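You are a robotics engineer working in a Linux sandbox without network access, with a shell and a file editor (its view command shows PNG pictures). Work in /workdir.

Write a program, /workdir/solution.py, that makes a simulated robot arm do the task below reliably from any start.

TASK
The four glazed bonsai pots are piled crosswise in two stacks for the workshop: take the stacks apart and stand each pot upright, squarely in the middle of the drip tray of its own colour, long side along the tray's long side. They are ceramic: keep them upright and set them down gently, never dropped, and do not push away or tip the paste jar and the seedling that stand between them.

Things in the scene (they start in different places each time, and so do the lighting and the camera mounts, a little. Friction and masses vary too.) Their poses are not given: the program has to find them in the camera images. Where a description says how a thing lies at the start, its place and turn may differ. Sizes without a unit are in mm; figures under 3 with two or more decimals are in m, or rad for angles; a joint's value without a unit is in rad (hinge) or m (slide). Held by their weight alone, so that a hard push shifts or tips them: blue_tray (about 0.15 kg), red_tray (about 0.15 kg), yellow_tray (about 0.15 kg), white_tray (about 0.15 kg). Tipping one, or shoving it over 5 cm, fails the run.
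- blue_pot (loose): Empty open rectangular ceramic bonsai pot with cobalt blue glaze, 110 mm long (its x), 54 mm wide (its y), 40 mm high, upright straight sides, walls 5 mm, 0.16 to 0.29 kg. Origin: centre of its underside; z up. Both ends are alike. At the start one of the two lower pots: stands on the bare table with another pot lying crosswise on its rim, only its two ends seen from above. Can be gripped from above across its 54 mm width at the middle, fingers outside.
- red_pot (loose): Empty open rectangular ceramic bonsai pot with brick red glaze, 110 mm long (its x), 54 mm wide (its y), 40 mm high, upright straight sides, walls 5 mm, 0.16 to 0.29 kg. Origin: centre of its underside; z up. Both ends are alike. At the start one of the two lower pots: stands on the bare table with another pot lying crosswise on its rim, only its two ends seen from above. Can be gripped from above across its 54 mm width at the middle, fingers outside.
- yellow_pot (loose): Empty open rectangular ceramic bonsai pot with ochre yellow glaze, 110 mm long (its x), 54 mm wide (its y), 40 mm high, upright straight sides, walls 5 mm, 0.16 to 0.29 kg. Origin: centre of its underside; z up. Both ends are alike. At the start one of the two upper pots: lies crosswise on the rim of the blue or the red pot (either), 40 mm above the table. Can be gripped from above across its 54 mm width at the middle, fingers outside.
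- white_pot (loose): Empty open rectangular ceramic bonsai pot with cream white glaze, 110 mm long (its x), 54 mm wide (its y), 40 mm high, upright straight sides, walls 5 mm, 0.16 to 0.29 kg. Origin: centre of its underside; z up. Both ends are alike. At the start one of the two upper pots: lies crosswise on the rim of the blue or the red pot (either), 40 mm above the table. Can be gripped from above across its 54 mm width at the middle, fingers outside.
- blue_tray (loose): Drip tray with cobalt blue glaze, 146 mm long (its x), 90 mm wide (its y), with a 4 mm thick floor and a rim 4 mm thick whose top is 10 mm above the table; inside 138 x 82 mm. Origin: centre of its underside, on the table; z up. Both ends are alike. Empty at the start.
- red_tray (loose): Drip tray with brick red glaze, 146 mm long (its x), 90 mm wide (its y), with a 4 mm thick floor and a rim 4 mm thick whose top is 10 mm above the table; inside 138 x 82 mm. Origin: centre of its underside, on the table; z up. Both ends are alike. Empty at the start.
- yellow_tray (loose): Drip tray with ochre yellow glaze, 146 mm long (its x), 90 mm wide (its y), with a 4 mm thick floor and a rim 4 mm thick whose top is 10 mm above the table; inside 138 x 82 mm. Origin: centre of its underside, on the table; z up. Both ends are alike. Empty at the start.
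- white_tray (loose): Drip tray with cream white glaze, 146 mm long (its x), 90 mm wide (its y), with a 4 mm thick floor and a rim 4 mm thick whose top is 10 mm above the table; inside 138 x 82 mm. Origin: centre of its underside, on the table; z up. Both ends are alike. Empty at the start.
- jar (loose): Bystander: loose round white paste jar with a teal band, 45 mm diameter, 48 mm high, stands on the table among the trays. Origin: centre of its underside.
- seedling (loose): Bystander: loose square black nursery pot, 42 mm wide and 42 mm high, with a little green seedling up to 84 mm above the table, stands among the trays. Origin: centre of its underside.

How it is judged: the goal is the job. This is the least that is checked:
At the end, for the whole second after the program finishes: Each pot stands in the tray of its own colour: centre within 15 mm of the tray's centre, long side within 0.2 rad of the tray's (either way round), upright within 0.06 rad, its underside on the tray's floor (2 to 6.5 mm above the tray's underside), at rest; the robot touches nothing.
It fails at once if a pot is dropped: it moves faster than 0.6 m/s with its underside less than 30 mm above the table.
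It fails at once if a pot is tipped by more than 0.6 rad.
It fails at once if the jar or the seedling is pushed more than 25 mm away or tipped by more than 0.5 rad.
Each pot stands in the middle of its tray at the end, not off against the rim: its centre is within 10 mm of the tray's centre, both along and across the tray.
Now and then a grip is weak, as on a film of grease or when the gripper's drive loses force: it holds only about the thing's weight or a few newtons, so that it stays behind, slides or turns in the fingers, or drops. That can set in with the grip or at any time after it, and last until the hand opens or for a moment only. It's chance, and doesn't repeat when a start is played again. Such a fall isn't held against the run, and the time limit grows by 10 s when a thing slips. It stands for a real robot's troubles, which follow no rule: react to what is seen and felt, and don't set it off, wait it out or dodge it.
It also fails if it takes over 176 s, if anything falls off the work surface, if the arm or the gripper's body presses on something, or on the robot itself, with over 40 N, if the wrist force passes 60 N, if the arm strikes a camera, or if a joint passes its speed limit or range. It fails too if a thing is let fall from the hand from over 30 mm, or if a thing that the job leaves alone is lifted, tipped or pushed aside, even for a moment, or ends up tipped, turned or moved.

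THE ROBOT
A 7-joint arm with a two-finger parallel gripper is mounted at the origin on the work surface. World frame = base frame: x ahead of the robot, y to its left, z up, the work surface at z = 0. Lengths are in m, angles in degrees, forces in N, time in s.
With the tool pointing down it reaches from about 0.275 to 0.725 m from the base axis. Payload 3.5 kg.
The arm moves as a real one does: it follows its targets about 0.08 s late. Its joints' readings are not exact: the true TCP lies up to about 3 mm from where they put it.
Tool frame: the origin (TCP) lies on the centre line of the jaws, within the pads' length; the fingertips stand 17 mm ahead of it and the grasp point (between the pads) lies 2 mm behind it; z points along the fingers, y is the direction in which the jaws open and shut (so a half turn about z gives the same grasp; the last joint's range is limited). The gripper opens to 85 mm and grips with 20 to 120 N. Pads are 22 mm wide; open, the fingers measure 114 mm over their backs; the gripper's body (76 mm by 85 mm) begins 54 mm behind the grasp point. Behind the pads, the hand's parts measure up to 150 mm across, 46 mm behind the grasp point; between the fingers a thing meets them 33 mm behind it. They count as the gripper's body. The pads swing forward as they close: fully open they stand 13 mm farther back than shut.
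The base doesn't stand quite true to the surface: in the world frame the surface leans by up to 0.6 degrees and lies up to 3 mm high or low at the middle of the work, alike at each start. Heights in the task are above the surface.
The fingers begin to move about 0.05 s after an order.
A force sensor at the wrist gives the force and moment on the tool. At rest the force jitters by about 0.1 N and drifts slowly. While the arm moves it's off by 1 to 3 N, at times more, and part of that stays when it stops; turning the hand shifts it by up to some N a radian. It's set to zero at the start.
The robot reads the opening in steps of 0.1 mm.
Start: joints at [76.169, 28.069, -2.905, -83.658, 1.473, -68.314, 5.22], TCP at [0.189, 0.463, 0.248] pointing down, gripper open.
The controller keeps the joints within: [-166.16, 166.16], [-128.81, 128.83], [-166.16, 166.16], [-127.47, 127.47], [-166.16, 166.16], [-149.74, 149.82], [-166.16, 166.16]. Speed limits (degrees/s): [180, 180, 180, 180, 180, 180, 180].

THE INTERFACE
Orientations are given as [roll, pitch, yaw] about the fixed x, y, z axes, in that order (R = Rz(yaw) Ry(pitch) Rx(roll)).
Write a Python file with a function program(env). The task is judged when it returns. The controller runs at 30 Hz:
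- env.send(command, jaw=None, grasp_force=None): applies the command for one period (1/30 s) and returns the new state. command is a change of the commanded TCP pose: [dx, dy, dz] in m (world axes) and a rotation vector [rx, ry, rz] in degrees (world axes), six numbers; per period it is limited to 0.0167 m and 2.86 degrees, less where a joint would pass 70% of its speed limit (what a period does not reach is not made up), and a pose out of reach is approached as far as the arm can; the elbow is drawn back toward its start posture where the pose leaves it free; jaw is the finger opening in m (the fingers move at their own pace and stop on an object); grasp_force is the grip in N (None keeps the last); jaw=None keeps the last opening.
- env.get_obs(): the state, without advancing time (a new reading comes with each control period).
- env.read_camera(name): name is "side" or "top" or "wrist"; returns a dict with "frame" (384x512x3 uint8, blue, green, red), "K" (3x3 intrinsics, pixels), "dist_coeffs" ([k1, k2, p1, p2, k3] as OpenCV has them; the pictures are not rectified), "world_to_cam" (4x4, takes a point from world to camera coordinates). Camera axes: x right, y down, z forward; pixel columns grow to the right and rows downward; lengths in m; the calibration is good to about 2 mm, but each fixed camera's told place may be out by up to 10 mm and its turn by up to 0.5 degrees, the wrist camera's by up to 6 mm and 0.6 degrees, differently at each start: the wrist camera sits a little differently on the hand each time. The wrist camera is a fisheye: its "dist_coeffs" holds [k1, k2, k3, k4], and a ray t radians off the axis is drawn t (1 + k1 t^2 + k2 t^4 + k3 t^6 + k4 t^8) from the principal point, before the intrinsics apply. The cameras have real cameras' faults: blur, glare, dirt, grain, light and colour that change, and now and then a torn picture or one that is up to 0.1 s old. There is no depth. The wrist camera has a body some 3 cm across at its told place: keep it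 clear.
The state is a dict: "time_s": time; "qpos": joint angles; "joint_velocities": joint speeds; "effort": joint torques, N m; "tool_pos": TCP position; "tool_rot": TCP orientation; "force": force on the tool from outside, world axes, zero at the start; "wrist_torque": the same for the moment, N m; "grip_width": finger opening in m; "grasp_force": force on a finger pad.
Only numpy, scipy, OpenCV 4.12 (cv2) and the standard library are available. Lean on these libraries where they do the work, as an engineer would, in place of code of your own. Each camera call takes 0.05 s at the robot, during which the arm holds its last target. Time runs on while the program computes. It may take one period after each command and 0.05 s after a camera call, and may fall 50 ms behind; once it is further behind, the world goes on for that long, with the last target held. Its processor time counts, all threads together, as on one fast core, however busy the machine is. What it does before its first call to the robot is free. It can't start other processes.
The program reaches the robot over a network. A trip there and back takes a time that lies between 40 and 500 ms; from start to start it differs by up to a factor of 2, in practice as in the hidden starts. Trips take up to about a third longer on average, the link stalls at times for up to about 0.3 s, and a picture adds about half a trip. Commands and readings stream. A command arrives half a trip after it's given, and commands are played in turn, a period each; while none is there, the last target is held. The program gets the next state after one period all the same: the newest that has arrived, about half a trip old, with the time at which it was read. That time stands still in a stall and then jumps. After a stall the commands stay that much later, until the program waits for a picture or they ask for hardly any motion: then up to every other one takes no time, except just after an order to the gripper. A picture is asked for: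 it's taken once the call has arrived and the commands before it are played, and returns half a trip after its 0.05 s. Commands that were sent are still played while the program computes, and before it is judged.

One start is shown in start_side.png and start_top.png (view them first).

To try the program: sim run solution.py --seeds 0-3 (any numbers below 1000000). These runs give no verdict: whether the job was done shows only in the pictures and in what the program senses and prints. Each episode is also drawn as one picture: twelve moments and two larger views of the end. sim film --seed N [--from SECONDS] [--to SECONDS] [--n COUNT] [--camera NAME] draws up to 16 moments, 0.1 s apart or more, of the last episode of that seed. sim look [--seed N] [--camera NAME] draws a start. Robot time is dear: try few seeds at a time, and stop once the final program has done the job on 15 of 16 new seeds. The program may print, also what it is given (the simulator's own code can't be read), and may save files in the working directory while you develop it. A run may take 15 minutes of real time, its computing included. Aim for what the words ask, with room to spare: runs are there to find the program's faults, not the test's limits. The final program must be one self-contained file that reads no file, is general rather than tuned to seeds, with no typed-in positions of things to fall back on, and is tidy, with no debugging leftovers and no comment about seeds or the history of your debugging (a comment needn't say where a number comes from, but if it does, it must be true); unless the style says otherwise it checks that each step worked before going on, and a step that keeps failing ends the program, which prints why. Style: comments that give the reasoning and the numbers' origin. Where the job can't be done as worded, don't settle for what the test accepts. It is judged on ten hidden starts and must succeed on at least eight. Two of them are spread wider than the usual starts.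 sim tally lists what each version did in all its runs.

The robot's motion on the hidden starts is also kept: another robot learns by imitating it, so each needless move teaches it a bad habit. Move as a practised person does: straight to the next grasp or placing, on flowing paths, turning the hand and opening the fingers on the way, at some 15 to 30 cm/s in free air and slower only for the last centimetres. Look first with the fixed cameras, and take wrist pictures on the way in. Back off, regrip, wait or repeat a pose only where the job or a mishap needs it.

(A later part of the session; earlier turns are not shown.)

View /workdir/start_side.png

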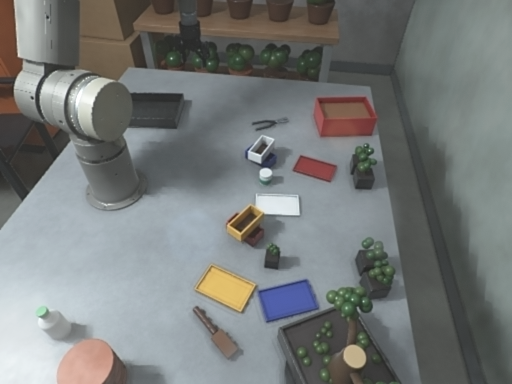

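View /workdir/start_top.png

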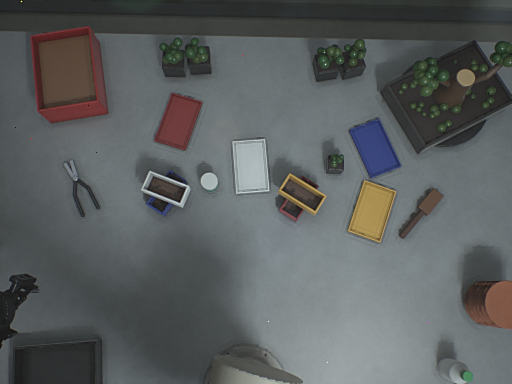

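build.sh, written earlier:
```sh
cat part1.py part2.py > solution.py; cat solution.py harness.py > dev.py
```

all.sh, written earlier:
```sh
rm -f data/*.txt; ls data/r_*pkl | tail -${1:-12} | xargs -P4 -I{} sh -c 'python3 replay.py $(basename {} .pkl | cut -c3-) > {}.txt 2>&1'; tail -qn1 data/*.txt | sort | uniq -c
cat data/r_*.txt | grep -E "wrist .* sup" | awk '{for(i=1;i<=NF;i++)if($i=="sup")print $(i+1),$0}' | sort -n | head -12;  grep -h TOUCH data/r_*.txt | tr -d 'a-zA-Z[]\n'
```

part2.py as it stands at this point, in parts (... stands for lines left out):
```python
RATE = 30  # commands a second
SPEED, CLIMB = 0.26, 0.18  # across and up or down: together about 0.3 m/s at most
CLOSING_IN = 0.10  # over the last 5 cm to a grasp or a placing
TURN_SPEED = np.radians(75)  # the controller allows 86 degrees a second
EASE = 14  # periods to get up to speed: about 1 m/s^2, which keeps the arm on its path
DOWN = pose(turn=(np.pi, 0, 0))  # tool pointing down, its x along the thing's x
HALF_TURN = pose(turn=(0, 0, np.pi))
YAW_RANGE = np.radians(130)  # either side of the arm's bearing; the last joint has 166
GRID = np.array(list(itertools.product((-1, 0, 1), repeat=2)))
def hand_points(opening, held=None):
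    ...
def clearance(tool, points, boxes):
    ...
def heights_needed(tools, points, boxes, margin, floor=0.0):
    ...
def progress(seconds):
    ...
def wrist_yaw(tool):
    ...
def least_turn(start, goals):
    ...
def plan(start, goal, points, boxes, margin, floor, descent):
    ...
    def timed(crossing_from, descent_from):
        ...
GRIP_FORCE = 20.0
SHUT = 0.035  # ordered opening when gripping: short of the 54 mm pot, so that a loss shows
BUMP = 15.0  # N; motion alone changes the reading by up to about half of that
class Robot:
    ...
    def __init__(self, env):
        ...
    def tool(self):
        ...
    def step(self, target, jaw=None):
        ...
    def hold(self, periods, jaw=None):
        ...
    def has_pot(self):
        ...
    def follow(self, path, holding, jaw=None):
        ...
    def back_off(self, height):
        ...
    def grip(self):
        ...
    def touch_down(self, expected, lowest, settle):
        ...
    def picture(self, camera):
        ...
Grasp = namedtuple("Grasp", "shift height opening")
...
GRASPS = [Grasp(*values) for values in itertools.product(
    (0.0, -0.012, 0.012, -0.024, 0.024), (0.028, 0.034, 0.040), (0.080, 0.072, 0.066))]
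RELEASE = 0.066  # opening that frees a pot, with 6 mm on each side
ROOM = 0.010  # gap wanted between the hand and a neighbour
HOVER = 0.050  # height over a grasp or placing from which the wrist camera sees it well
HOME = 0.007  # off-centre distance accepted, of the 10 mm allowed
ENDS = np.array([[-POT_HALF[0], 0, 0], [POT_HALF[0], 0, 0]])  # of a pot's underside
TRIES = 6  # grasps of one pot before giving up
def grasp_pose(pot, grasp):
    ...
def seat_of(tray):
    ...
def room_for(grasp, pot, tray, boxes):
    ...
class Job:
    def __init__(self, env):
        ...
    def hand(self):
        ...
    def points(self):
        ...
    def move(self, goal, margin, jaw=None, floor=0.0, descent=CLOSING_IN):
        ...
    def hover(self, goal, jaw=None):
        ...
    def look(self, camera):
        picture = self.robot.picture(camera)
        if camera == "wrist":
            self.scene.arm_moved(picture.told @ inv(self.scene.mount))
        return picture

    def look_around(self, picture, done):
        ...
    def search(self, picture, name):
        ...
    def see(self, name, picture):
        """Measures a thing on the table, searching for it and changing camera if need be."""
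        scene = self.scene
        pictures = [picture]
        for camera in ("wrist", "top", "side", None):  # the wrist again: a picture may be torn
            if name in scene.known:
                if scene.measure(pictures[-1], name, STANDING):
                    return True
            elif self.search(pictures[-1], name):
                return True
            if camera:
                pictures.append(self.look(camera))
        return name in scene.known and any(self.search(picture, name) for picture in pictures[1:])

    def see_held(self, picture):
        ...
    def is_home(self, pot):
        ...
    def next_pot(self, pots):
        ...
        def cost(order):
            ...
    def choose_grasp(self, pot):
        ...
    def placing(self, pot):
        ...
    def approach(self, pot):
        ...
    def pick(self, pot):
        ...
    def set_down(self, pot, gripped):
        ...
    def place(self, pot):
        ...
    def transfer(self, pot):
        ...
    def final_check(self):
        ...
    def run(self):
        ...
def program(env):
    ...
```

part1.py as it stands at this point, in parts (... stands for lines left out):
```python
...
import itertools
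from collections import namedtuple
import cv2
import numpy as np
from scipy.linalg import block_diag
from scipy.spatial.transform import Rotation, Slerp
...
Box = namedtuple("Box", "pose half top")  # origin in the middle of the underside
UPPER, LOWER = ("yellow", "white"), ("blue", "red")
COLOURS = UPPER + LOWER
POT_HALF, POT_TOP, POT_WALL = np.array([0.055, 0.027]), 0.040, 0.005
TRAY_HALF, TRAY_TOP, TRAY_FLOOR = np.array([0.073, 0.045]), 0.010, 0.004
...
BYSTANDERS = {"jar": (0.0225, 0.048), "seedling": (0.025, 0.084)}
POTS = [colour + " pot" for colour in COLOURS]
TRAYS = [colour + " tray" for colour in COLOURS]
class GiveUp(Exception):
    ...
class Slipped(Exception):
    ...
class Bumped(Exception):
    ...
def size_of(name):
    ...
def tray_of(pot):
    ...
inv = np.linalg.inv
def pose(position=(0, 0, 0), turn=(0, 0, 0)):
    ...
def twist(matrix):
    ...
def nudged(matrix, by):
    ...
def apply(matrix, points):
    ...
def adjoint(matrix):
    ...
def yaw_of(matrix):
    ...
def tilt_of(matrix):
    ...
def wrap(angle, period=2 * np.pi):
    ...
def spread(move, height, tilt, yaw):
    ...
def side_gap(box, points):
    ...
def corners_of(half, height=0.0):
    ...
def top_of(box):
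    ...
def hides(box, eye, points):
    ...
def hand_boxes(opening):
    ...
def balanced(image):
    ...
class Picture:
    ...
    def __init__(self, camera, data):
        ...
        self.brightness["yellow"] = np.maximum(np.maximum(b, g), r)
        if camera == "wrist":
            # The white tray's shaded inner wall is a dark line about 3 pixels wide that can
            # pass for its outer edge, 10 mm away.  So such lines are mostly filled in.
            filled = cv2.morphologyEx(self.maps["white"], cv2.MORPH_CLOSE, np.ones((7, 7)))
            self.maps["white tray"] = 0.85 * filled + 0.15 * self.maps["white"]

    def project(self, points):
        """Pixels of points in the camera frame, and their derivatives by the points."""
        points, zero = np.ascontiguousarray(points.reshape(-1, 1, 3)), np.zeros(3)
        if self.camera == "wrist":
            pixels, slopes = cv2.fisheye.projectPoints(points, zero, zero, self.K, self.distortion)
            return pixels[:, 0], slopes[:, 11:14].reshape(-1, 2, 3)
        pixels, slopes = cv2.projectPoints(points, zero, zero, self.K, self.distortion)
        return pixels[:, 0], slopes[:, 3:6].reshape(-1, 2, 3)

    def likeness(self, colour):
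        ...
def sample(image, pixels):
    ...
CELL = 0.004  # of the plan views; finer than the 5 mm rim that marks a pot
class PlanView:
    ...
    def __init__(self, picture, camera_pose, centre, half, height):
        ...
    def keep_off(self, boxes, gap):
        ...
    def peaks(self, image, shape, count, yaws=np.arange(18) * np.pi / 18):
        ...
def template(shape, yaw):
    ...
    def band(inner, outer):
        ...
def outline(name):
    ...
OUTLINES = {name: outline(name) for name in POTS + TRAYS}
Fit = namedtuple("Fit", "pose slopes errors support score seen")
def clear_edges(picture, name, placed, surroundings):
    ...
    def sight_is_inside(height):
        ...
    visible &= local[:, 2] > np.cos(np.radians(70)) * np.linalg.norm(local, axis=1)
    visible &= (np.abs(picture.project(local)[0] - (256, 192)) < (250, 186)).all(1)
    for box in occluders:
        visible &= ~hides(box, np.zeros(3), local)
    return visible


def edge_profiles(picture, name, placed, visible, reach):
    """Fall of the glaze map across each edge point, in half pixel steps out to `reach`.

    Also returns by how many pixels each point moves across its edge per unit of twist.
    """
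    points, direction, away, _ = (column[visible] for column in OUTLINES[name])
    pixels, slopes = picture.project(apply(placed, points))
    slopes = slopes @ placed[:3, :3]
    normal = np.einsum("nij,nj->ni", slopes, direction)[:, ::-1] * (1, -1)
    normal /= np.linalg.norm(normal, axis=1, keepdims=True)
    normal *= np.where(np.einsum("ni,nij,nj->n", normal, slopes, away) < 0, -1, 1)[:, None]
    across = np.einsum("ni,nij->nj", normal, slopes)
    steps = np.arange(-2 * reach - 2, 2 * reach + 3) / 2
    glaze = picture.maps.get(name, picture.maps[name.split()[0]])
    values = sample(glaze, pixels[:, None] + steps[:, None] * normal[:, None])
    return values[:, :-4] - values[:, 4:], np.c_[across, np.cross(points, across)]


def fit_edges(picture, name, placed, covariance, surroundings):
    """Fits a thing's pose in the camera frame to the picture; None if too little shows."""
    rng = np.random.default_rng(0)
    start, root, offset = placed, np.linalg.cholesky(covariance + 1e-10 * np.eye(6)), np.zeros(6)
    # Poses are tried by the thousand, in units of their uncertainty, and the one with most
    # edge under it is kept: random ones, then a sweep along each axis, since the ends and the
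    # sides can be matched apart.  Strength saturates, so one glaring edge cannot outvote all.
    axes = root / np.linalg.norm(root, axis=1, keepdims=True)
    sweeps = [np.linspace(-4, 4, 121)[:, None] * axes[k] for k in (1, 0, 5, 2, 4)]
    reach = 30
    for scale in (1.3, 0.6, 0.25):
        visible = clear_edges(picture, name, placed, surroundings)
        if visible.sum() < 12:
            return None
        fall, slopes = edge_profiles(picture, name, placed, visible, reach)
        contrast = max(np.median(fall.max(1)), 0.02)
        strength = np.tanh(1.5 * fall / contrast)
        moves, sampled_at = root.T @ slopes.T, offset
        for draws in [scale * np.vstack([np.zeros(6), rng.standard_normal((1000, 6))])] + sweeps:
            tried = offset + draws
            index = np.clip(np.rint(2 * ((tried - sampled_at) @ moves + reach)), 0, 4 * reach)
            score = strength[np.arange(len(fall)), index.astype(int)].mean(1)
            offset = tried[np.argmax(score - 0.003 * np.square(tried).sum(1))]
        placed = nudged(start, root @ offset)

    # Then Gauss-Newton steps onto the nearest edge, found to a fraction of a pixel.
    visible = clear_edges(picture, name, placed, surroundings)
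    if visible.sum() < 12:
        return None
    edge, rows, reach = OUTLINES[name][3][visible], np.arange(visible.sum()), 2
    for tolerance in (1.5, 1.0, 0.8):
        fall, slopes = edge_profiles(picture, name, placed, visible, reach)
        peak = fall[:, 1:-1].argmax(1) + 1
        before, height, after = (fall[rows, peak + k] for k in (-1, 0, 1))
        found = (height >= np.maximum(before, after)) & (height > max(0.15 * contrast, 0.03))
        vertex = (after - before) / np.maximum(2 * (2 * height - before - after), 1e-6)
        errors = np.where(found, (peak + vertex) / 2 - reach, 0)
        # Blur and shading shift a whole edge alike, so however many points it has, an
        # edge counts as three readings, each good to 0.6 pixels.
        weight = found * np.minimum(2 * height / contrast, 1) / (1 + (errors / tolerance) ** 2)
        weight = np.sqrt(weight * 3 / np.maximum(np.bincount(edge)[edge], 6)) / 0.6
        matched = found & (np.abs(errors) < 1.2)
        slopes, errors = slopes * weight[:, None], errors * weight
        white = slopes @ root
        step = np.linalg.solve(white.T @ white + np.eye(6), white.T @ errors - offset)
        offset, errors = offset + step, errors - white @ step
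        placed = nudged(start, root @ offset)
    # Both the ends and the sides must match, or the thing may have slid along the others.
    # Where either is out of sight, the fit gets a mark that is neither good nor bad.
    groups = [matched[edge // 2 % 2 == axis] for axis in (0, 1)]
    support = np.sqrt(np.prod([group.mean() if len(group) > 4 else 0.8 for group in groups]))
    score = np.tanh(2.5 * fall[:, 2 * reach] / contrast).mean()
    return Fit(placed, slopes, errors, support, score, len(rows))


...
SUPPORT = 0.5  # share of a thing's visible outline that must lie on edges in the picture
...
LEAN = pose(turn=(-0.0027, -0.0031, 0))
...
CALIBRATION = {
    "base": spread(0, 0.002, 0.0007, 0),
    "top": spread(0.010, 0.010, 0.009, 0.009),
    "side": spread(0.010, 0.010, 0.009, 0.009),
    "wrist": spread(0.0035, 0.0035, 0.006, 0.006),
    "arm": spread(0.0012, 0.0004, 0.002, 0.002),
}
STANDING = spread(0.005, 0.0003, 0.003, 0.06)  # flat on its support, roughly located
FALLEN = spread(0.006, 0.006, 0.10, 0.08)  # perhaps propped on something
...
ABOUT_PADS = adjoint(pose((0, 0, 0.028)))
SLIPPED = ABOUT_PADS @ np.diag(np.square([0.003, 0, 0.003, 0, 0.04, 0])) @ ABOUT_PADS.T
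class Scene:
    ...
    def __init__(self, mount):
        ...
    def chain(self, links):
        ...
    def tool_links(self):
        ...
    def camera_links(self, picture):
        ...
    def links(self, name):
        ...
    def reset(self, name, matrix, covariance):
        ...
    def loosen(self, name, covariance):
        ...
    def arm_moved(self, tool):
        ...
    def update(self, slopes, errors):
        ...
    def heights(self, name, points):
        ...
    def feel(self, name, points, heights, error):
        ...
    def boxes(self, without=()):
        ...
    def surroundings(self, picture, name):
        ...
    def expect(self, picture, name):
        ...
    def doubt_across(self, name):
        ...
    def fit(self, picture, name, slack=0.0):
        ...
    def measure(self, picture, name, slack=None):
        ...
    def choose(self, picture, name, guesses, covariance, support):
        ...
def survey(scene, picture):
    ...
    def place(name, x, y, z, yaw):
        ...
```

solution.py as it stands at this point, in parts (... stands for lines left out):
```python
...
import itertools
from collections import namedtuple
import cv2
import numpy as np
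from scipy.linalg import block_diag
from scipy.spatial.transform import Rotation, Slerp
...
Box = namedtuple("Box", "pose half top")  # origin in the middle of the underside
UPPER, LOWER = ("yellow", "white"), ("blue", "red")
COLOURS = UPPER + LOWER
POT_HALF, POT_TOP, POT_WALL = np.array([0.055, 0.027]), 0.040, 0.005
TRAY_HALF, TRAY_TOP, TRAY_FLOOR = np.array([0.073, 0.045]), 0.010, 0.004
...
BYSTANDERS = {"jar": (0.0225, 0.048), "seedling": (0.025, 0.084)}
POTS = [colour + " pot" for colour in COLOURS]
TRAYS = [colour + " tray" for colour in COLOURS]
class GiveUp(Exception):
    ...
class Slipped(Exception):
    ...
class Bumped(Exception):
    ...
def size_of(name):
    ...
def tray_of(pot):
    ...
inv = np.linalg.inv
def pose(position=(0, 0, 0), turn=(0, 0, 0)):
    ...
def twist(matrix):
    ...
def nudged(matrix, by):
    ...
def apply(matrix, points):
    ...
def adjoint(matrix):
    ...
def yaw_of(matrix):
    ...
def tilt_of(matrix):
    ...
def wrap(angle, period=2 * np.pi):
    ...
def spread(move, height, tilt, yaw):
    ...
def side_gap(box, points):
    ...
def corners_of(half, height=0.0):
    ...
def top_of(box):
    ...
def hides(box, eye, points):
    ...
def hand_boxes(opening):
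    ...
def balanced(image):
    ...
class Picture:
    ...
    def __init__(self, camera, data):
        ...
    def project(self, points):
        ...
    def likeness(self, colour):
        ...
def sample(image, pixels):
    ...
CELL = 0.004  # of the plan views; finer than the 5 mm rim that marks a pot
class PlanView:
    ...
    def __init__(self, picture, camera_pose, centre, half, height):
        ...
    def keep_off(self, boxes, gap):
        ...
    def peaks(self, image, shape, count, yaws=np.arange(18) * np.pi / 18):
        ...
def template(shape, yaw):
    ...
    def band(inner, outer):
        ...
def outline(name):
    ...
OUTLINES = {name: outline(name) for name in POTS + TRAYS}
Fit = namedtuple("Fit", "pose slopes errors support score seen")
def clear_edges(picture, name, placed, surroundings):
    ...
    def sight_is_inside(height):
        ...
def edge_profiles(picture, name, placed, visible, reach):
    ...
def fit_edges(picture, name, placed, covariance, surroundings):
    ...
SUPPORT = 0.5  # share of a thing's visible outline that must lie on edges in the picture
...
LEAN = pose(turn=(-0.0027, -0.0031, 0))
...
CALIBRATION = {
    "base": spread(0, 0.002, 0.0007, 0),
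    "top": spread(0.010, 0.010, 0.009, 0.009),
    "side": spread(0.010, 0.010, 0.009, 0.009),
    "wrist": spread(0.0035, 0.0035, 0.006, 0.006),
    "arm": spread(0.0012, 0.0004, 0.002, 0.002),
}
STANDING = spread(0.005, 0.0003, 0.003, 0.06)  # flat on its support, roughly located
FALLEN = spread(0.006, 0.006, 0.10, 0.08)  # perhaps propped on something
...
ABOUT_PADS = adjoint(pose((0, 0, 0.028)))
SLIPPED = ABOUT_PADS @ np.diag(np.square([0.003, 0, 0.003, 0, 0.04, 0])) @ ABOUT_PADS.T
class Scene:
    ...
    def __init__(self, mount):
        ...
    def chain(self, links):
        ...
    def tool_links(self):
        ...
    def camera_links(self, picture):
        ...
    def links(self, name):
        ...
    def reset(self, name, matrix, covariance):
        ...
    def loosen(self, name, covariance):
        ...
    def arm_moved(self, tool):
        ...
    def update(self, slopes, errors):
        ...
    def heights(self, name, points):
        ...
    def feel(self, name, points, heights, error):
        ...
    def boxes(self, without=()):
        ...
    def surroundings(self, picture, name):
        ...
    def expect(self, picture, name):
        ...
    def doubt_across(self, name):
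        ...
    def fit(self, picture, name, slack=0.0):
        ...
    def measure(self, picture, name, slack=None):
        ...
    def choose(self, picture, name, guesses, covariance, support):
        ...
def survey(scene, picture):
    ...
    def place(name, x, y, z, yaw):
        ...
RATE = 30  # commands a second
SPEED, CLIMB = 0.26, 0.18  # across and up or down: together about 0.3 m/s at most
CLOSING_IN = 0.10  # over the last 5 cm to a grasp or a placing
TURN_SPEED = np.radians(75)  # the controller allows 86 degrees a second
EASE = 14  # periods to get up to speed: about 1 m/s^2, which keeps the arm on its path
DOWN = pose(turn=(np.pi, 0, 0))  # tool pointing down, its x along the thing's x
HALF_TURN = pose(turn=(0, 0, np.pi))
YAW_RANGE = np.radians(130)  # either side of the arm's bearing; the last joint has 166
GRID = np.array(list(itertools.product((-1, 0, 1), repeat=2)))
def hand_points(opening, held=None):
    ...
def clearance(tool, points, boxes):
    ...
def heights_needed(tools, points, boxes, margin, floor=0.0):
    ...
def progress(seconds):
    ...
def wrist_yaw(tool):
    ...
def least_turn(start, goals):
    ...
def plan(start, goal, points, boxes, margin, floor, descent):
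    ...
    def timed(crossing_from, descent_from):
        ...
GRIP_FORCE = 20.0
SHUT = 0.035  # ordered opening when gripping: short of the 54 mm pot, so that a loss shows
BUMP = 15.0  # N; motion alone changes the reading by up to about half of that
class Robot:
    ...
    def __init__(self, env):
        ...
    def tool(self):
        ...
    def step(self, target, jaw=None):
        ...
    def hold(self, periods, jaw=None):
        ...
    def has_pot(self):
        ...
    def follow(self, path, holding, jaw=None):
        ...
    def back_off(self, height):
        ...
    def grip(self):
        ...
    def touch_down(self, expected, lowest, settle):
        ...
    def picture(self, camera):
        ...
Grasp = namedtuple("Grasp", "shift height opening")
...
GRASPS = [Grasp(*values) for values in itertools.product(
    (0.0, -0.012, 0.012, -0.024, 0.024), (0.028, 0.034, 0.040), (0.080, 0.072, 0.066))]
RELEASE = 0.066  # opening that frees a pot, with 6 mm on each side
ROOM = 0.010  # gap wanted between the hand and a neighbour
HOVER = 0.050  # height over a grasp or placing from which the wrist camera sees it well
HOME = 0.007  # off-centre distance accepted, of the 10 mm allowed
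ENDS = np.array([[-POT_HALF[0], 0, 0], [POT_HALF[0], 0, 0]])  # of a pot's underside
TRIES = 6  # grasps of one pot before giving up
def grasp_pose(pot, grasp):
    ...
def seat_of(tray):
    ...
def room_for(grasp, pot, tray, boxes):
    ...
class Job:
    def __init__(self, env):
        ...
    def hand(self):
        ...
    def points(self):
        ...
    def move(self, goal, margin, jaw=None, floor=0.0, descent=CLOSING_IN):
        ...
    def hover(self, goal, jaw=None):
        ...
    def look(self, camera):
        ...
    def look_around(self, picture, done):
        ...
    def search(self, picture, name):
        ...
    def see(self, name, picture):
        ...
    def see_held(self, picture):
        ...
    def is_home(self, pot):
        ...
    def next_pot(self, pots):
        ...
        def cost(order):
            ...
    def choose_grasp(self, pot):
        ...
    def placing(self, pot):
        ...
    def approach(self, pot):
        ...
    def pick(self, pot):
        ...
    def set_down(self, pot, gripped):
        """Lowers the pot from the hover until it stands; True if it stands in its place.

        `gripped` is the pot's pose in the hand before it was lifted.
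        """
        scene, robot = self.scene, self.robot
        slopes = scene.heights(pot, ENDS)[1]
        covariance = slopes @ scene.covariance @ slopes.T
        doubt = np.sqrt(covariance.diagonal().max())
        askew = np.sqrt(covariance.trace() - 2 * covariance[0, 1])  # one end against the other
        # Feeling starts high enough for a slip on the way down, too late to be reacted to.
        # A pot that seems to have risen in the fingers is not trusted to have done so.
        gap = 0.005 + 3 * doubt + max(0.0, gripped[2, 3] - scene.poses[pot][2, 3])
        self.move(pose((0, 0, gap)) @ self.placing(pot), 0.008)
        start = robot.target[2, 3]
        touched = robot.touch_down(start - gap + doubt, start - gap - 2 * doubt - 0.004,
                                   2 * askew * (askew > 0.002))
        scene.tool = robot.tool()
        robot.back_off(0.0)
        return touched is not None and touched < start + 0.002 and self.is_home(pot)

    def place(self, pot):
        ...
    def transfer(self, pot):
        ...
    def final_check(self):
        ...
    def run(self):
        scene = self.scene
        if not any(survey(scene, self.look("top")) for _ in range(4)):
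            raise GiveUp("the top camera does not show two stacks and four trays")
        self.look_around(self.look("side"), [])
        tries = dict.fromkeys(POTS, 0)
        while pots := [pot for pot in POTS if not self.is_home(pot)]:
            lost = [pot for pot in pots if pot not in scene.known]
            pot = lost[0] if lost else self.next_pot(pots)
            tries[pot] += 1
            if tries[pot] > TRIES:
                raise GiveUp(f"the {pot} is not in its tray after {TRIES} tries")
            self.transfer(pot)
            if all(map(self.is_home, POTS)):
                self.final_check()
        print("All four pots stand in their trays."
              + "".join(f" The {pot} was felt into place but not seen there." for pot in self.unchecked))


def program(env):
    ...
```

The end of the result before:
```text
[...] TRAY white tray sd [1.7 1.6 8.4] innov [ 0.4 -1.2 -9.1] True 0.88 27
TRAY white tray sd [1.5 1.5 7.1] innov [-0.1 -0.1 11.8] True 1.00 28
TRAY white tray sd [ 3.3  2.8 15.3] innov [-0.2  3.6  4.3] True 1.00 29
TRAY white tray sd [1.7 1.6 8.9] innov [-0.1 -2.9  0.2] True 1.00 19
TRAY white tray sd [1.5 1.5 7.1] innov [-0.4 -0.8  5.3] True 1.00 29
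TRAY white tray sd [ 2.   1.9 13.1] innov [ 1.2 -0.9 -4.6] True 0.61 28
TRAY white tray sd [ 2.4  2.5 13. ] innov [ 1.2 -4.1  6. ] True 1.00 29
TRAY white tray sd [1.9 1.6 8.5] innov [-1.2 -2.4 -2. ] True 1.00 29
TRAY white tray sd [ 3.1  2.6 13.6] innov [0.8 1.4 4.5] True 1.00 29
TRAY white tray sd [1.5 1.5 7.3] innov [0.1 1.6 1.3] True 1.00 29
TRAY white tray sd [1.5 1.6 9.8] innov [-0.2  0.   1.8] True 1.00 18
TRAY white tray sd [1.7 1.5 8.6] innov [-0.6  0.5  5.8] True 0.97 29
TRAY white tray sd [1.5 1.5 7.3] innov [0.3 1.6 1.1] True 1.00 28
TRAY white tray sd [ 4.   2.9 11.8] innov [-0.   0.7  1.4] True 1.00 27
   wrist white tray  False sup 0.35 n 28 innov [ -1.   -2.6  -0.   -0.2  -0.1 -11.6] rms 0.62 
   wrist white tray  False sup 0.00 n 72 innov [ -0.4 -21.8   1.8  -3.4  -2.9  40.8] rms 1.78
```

```bash
cd /workdir && export OMP_NUM_THREADS=1; python3 - <<'E'
s=open('part1.py').read()
def rep(a,b):
    global s
    assert s.count(a)==1,a
    s=s.replace(a,b)
a=s.index('        if camera == "wrist":\n            # The white');b=s.index("\n    def project(self")
s=s[:a]+s[b:]
rep('''    glaze = picture.maps.get(name, picture.maps[name.split()[0]])
''','')
rep("def edge_profiles(picture, name, placed, visible, reach):","def edge_profiles(picture, glaze, name, placed, visible, reach):")
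rep('''    reach = 30
''','''    glaze = rough = picture.maps[name.split()[0]]
    if (picture.camera, name) == ("wrist", "white tray"):
        # Its shaded inner wall is a dark line about 3 pixels wide that can pass for the
        # outer edge, 10 mm away.  So such lines are mostly filled in for this search.
        rough = 0.2 * glaze + 0.8 * cv2.morphologyEx(glaze, cv2.MORPH_CLOSE, np.ones((7, 7)))
    reach = 30
''')
rep('''        fall, slopes = edge_profiles(picture, name, placed, visible, reach)
        contrast''','''        fall, slopes = edge_profiles(picture, rough, name, placed, visible, reach)
        contrast''')
rep("edge_profiles(picture, name, placed","edge_profiles(picture, glaze, name, placed")
open('part1.py','w').write(s)
s=open('part2.py').read()
rep('''        pictures = [picture]
''','''        pictures = [picture]
        # A tray seldom moves, so it is sought more widely only if it is not where it was.
        slacks = [None] * (name in TRAYS) + [STANDING]
''')
rep("if scene.measure(pictures[-1], name, STANDING):","if any(scene.measure(pictures[-1], name, slack) for slack in slacks):")
open('part2.py','w').write(s)
E
sh build.sh; sh all.sh 24 |head -3; grep -h "TRAY white" data/r_*txt;  grep -h LOOSE data/r_*txt; grep -h "TRAY" data/r_*txt | grep -v True
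```

```text
     20 All four pots stand in their trays.
      4 Stopped: log ends.
0.35    wrist blue pot  False sup 0.35 n 48 innov [ 0.5 -6.7 -0.4 -0.1 -2.1  0. ] rms 1.83 
TRAY white tray sd [1.4 1.4 8.5] innov [0.4 0.4 0.5] True 1.00 27
TRAY white tray sd [ 4.3  2.9 13.1] innov [-10.1   2.8  -8.2] True 1.00 24
TRAY white tray sd [ 1.7  1.6 13.6] innov [-1.5 -1.6 -0.7] True 0.77 28
TRAY white tray sd [1.7 1.6 8.5] innov [ 1.   0.3 -0.8] True 1.00 28
TRAY white tray sd [ 3.8  2.8 12.8] innov [-6.8  8.3 -1.1] True 1.00 26
TRAY white tray sd [ 3.1  2.7 11.9] innov [-10.4  10.1  -6.3] True 1.00 29
TRAY white tray sd [1.4 1.3 5.6] innov [-0.2  0.5 -0.4] True 1.00 28
TRAY white tray sd [ 2.5  2.5 13.4] innov [ 2.  -0.5  2.9] True 1.00 28
TRAY white tray sd [1.6 1.5 9.3] innov [-0.4  1.3  2.8] True 1.00 28
TRAY white tray sd [1.7 1.8 9.2] innov [ 0.9 -4.1 -3.9] True 1.00 34
TRAY white tray sd [1.7 1.6 8.4] innov [ 0.1 -0.9 -1.5] True 0.96 27
TRAY white tray sd [1.5 1.5 7.4] innov [ 0.4  0.4 -0.2] True 1.00 27
TRAY white tray sd [ 3.3  2.8 15.3] innov [-0.   3.7  3.7] True 1.00 29
TRAY white tray sd [1.7 1.6 8.9] innov [ 0.2 -1.8 -1.9] True 1.00 18
TRAY white tray sd [1.5 1.5 7.1] innov [ 0.8 -0.4 -0.5] True 1.00 29
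TRAY white tray sd [ 2.   1.9 13.1] innov [-0.3 -1.4  2. ] True 0.86 28
TRAY white tray sd [ 2.4  2.5 13. ] innov [ 1.6 -3.5 -1.1] True 1.00 29
TRAY white tray sd [1.9 1.6 8.7] innov [-1.8 -2.   1.2] True 1.00 29
TRAY white tray sd [ 3.1  2.6 13.6] innov [ 0.5  1.  -0.8] True 1.00 29
TRAY white tray sd [1.5 1.5 7.4] innov [-0.   0.9 -1.5] True 1.00 28
TRAY white tray sd [1.6 1.6 9.9] innov [-0.6 -0.3  0.6] True 1.00 18
TRAY white tray sd [1.7 1.5 8.6] innov [-0.5 -0.   0.7] True 1.00 29
TRAY white tray sd [1.5 1.5 7.4] innov [ 0.3  0.9 -1.6] True 1.00 28
TRAY white tray sd [ 4.   2.9 11.8] innov [ 0.3  0.8 -1.2] True 1.00 27
```

```bash
cd /workdir && python3 -m pyflakes solution.py 2>&1 | head; awk 'length>100{print FILENAME": "FNR": "$0}' part1.py part2.py; grep -niE "seed[^l]|debug|environ|open\(|pickle" solution.py; python3 - <<'E'
import re
s=open('solution.py').read()
for n in set(re.findall(r'^(?:def|class) (\w+)|^    def (\w+)|^([A-Z_]+)[ ,]',s,re.M)):
    n=''.join(n)
    if len(re.findall(r'\b'+n+r'\b',s))<2:print('unused',n)
E
sim tally | tail -30
```

```text
part2.py: 100:     index, z, _ = next(t for t in (timed(crossing_from, k) for k in itertools.count(earliest)) if t[2])
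part2.py: 132:         self.state = self.env.send(command, jaw=jaw, grasp_force=None if jaw is None else GRIP_FORCE)
part2.py: 577:               + "".join(f" The {pot} was felt into place but not seen there." for pot in self.unchecked))
unused program
version 1, probe.py: 8 runs, on seeds 0-7; peak wrist force 0 N, highest fall 0 mm, largest shift of a thing to be left alone 0 mm
version 2, probe2.py: 1 runs, on seeds 1; peak wrist force 60 N, highest fall 0 mm, largest shift of a thing to be left alone 0 mm
version 3, dev.py: 1 runs, on seeds 1; peak wrist force 13 N, highest fall 1 mm, largest shift of a thing to be left alone 0 mm
version 4, dev.py: 4 runs, on seeds 0-3; peak wrist force 14 N, highest fall 0 mm, largest shift of a thing to be left alone 0 mm
version 5, dev.py: 8 runs, on seeds 100-107; peak wrist force 22 N, highest fall 0 mm, largest shift of a thing to be left alone 0 mm
version 6, dev2.py: 4 runs, on seeds 110-113; peak wrist force 25 N, highest fall 1 mm, largest shift of a thing to be left alone 0 mm
version 7, dev.py: 8 runs, on seeds 120-127; peak wrist force 61 N, highest fall 0 mm, largest shift of a thing to be left alone 0 mm
version 8, dev.py: 4 runs, on seeds 127,130,139,155; peak wrist force 23 N, highest fall 0 mm, largest shift of a thing to be left alone 0 mm
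The program as it stands hasn't run.
```

```bash
cd /workdir && python3 - <<'E'
s=open('part2.py').read()
def rep(a,b):
    global s
    assert s.count(a)==1,a
    s=s.replace(a,b)
rep('''    index, z, _ = next(t for t in (timed(crossing_from, k) for k in itertools.count(earliest)) if t[2])
''','''    descent_from = next(k for k in itertools.count(earliest) if timed(crossing_from, k)[2])
    index, z, _ = timed(crossing_from, descent_from)
''')
rep('''        self.state = self.env.send(command, jaw=jaw, grasp_force=None if jaw is None else GRIP_FORCE)
''','''        force = None if jaw is None else GRIP_FORCE
        self.state = self.env.send(command, jaw=jaw, grasp_force=force)
''')
rep('''        print("All four pots stand in their trays."
              + "".join(f" The {pot} was felt into place but not seen there." for pot in self.unchecked))
''','''        print("All four pots stand in their trays.")
        for pot in self.unchecked:
            print(f"The {pot} was felt into place, but no camera could confirm it.")
''')
rep("start - gap - 2 * doubt - 0.004","start - gap - 2 * doubt - 0.006")
open('part2.py','w').write(s)
E
sh build.sh; OMP_NUM_THREADS=1 python3 replay.py 8015657111 | tail -2; sim run solution.py --seeds 200-203 2>&1 | tail -40
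```

```text
TOUCH white pot [4.8]
Stopped: log ends.
seed 200: ran (43.4 s, 0.97 s of it while the program computed)
  peaks (forces smoothed over 0.04 s; joint_speed as a share of its limit): {'wrist_N': 11.04, 'joint_speed': 0.43}
  printed:
    All four pots stand in their trays.
seed 201: ran (46.16 s, 0.74 s of it while the program computed)
  peaks (forces smoothed over 0.04 s; joint_speed as a share of its limit): {'wrist_N': 20.05, 'joint_speed': 0.4}
  printed:
    All four pots stand in their trays.
    The white pot was felt into place, but no camera could confirm it.
seed 202: ran (44.44 s, 0.95 s of it while the program computed)
  peaks (forces smoothed over 0.04 s; joint_speed as a share of its limit): {'wrist_N': 14.85, 'joint_speed': 0.38}
  printed:
    All four pots stand in their trays.
seed 203: ran (57.08 s, 1.32 s of it while the program computed)
  peaks (forces smoothed over 0.04 s; joint_speed as a share of its limit): {'wrist_N': 21.04, 'joint_speed': 0.38}
  printed:
    yellow pot: slipped out of the fingers
    red pot: slipped out of the fingers
    All four pots stand in their trays.
seed 200 drawn, picture: /workdir/pics/film_42_200.png
seed 201 drawn, picture: /workdir/pics/film_42_201.png
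seed 202 drawn, picture: /workdir/pics/film_42_202.png
seed 203 drawn, picture: /workdir/pics/film_42_203.png
4 run
```

```bash
cd /workdir && cat > ends.py <<'E'
import sys,glob,cv2,numpy as np
ims=[]
for s in sys.argv[1:]:
    f=sorted(glob.glob('pics/film_*_%s.png'%s),key=lambda p:int(p.split('_')[1]))[-1]
    im=cv2.imread(f);h=im[675:]
    a=cv2.resize(h[130:400,170:480],None,fx=2,fy=2,interpolation=cv2.INTER_CUBIC)
    b=cv2.resize(h[70:340,720:1100],None,fx=2,fy=2,interpolation=cv2.INTER_CUBIC)
    r=np.hstack([a,b]);cv2.putText(r,s,(5,25),0,.9,(0,255,255),2);ims.append(r)
cv2.imwrite('v.png',np.vstack(ims))
E
python3 ends.py 200 201 202 203
```

View /workdir/v.png

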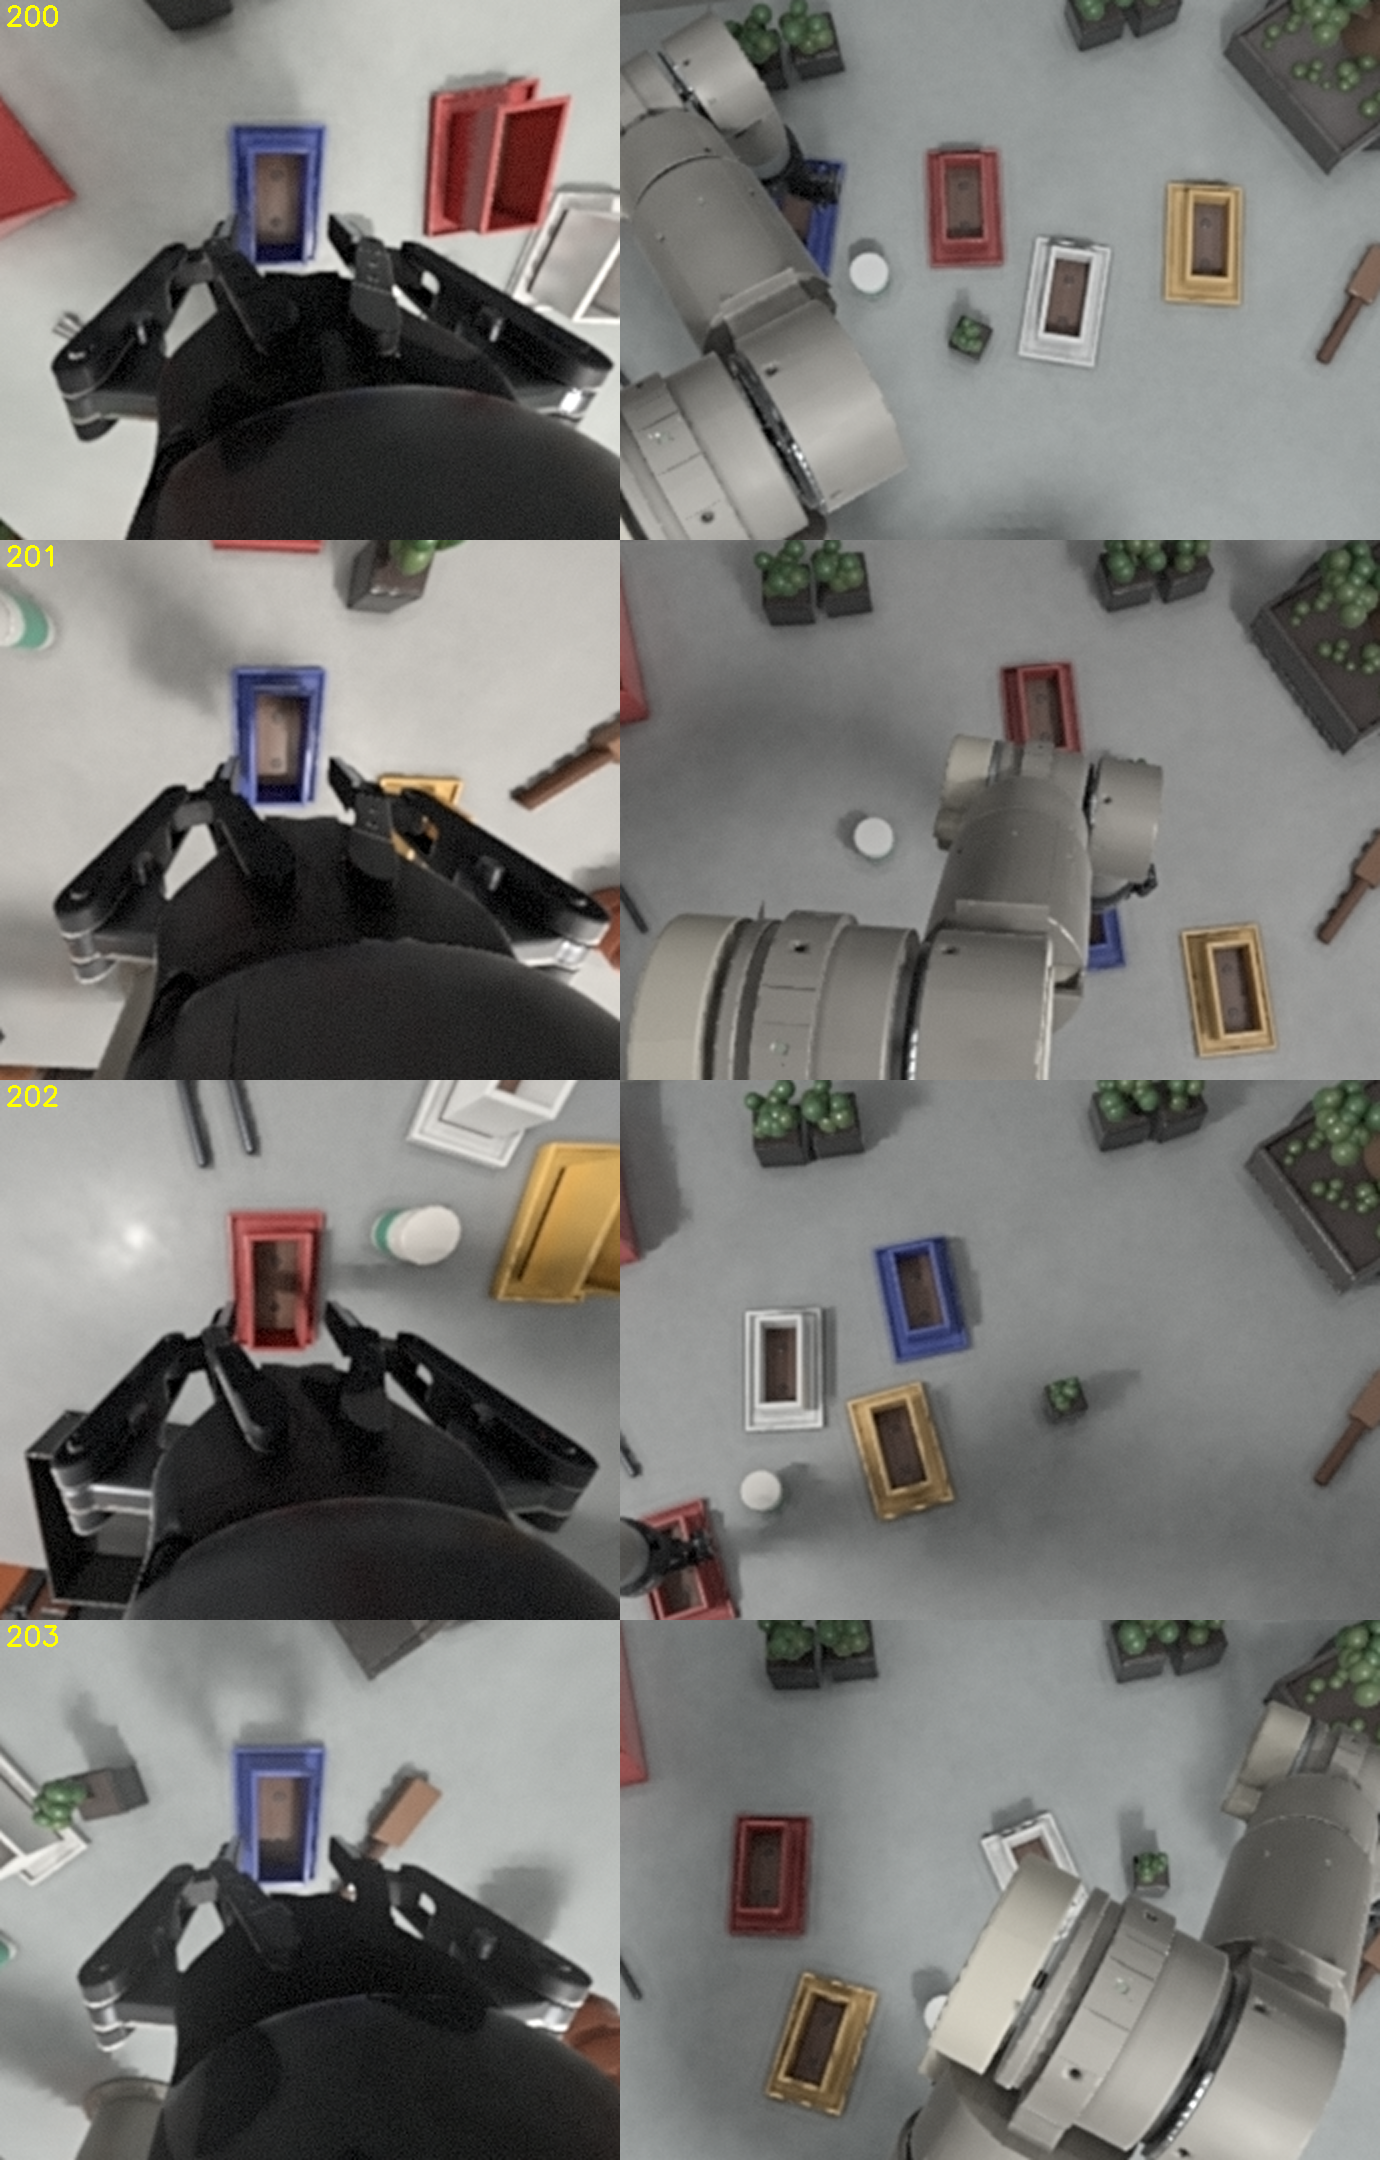

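```bash
cd /workdir && sim film --seed 201 --camera top --from 8 --to 42 --n 9; sim run solution.py --seeds 204-209 2>&1 | grep -v drawn
```

```text
picture: /workdir/pics/part_0_201.png
seed 204: ran (50.57 s, 1.12 s of it while the program computed)
  peaks (forces smoothed over 0.04 s; joint_speed as a share of its limit): {'wrist_N': 13.29, 'joint_speed': 0.41}
  printed:
    All four pots stand in their trays.
    The white pot was felt into place, but no camera could confirm it.
seed 205: ran (50.41 s, 1.02 s of it while the program computed)
  peaks (forces smoothed over 0.04 s; joint_speed as a share of its limit): {'wrist_N': 13.06, 'joint_speed': 0.37}
  printed:
    All four pots stand in their trays.
seed 206: ran (67.18 s, 1.35 s of it while the program computed)
  peaks (forces smoothed over 0.04 s; joint_speed as a share of its limit): {'wrist_N': 17.75, 'joint_speed': 0.36}
  printed:
    yellow pot: slipped out of the fingers
    yellow pot: slipped out of the fingers
    yellow pot: did not touch down as expected, looking again
    yellow pot: did not touch down as expected, looking again
    yellow pot: did not touch down as expected, looking again
    yellow pot: did not touch down as expected, looking again
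    Stopped: the yellow pot cannot be set down in its tray.
seed 207: ran (40.07 s, 0.91 s of it while the program computed)
  peaks (forces smoothed over 0.04 s; joint_speed as a share of its limit): {'wrist_N': 12.98, 'joint_speed': 0.44}
  printed:
    All four pots stand in their trays.
seed 208: ran (42.73 s, 1.09 s of it while the program computed)
  peaks (forces smoothed over 0.04 s; joint_speed as a share of its limit): {'wrist_N': 16.83, 'joint_speed': 0.39}
  printed:
    All four pots stand in their trays.
seed 209: ran (48.99 s, 1.39 s of it while the program computed)
  peaks (forces smoothed over 0.04 s; joint_speed as a share of its limit): {'wrist_N': 16.6, 'joint_speed': 0.34}
  printed:
    red pot: slipped out of the fingers
    red pot: slipped out of the fingers
    All four pots stand in their trays.
6 run
```

View /workdir/pics/part_0_201.png

```bash
cd /workdir && ls pics/*206*; sim film --seed 206 --camera wrist --from 20 --to 67 --n 16; cp pics/film_*_206.png v0.png
```

View /workdir/v0.png

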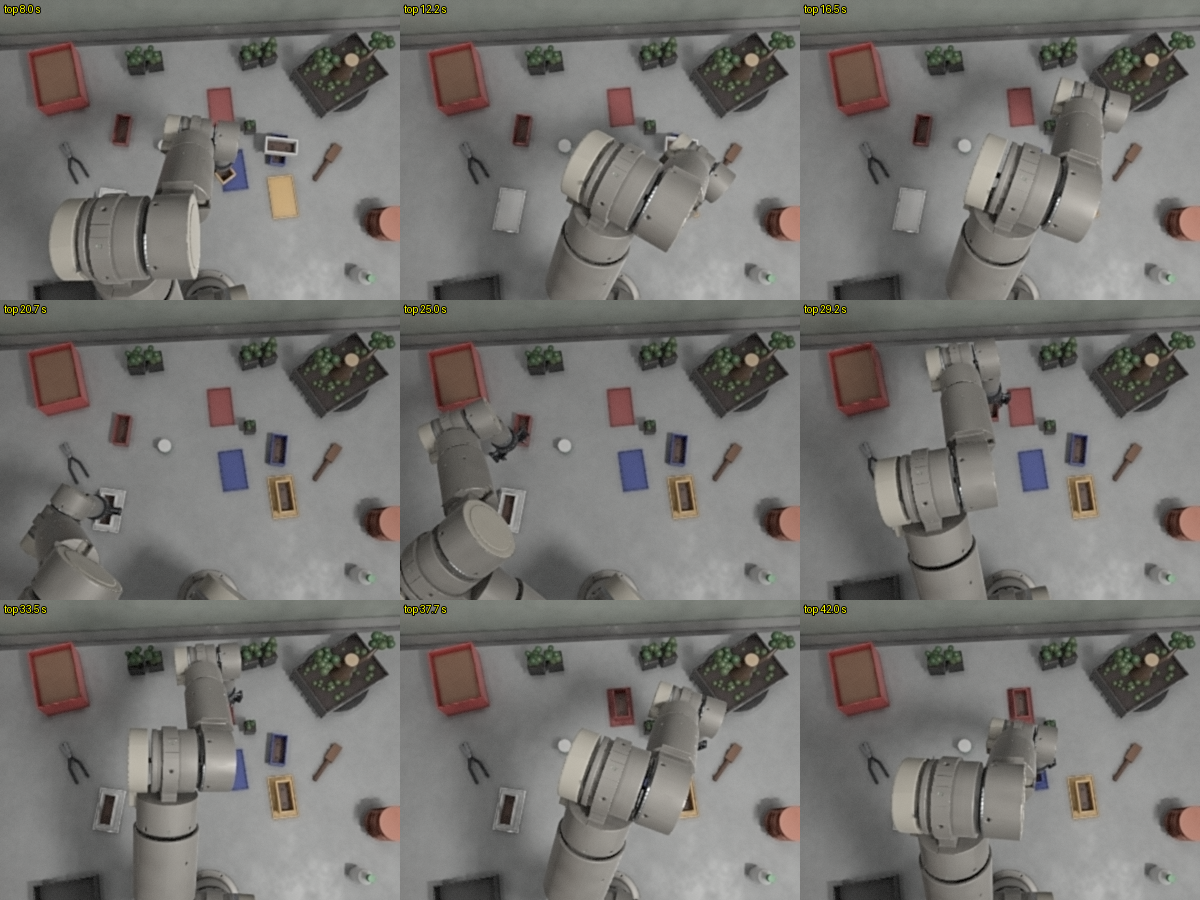

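```text
pics/film_48_206.png
picture: /workdir/pics/part_1_206.png
```

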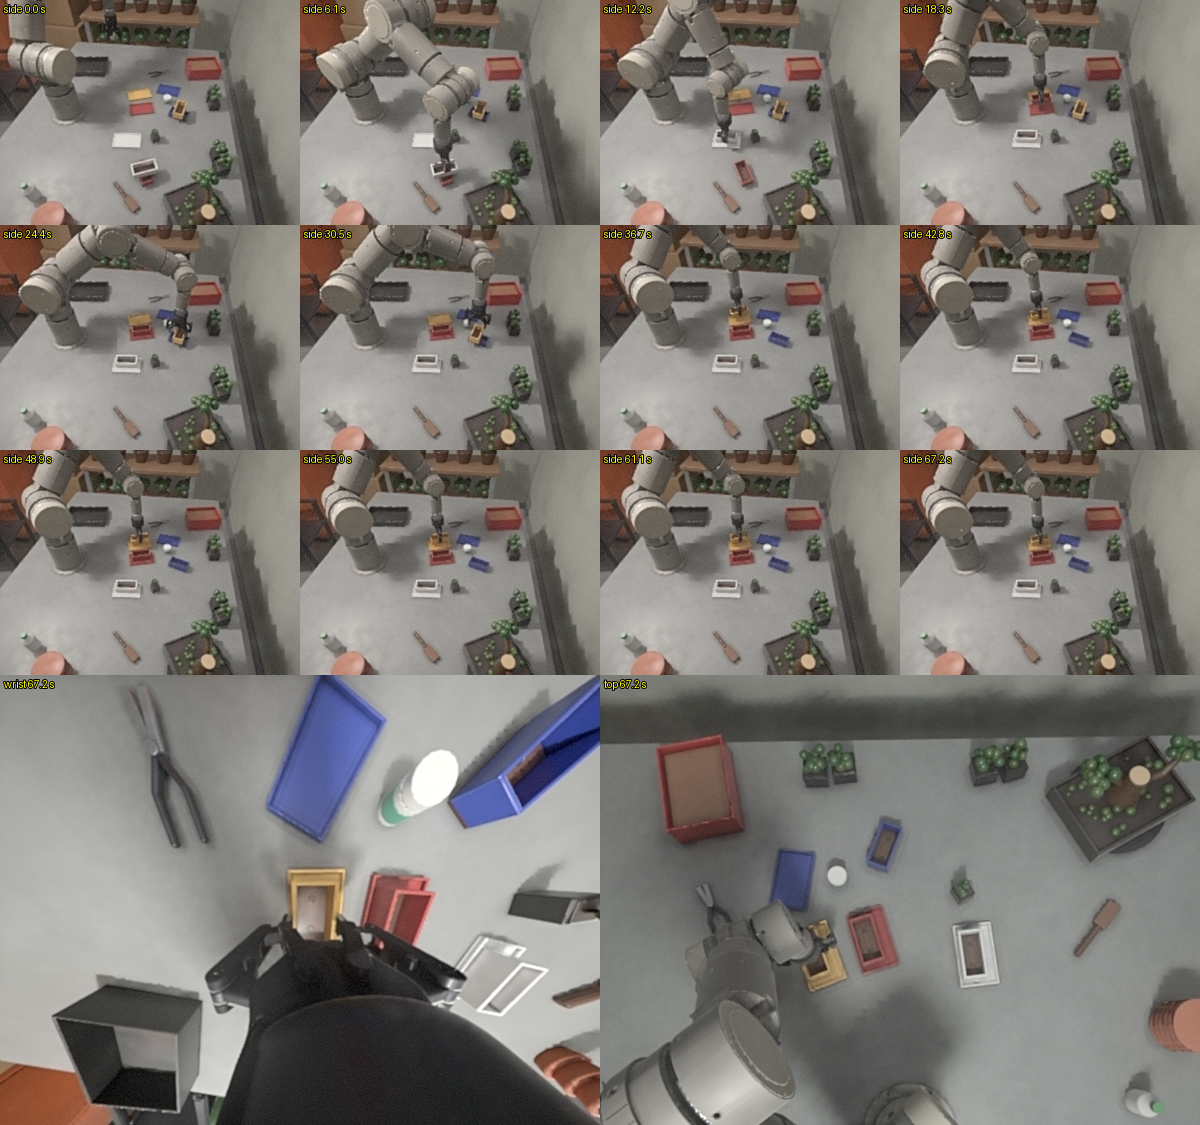

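View /workdir/pics/part_1_206.png

```bash
cd /workdir && sim film --seed 206 --camera side --from 32 --to 47 --n 16; sim film --help
```

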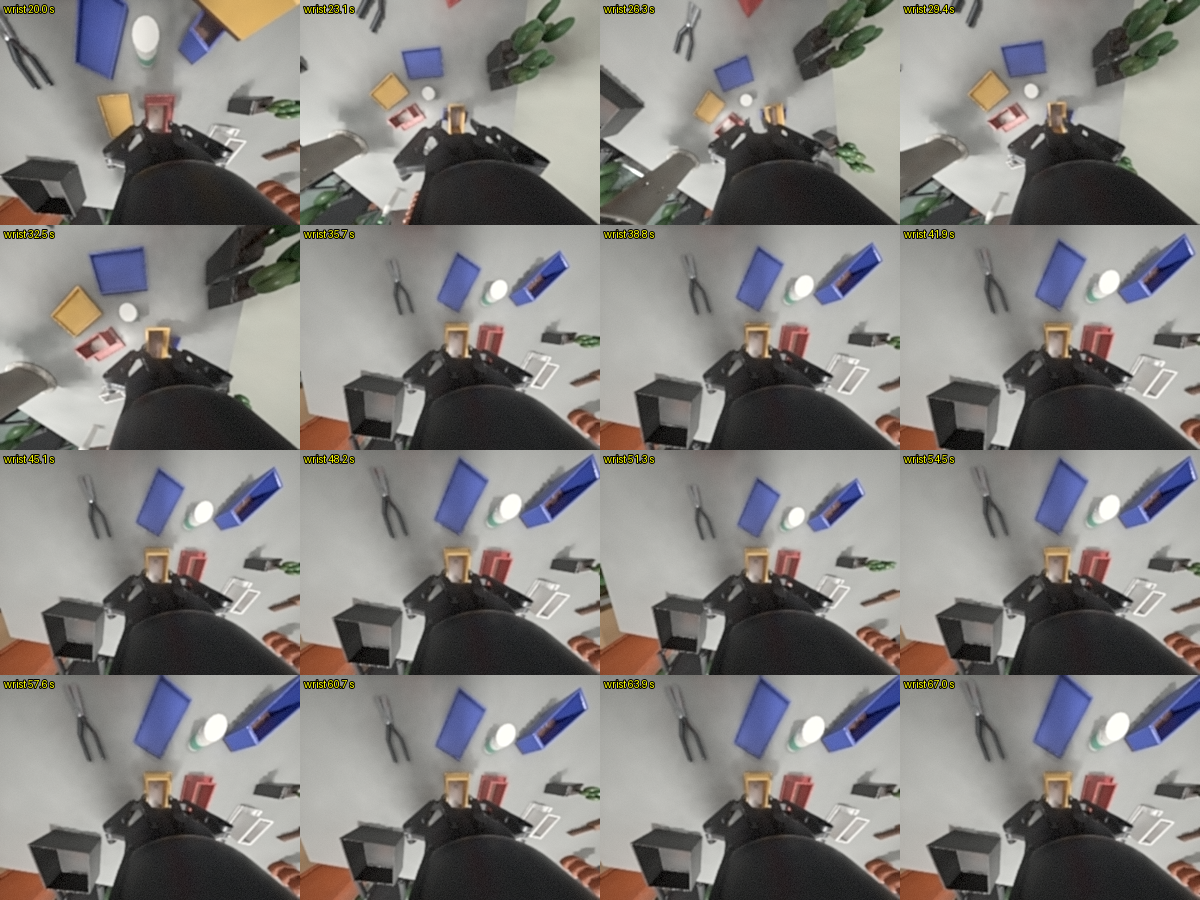

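```text
picture: /workdir/pics/part_2_206.png
usage: sim film [-h] [--seed SEED] [--from START] [--to STOP] [--n N]
                [--camera CAMERA]

options:
  -h, --help       show this help message and exit
  --seed SEED
  --from START
  --to STOP
  --n N
  --camera CAMERA
```

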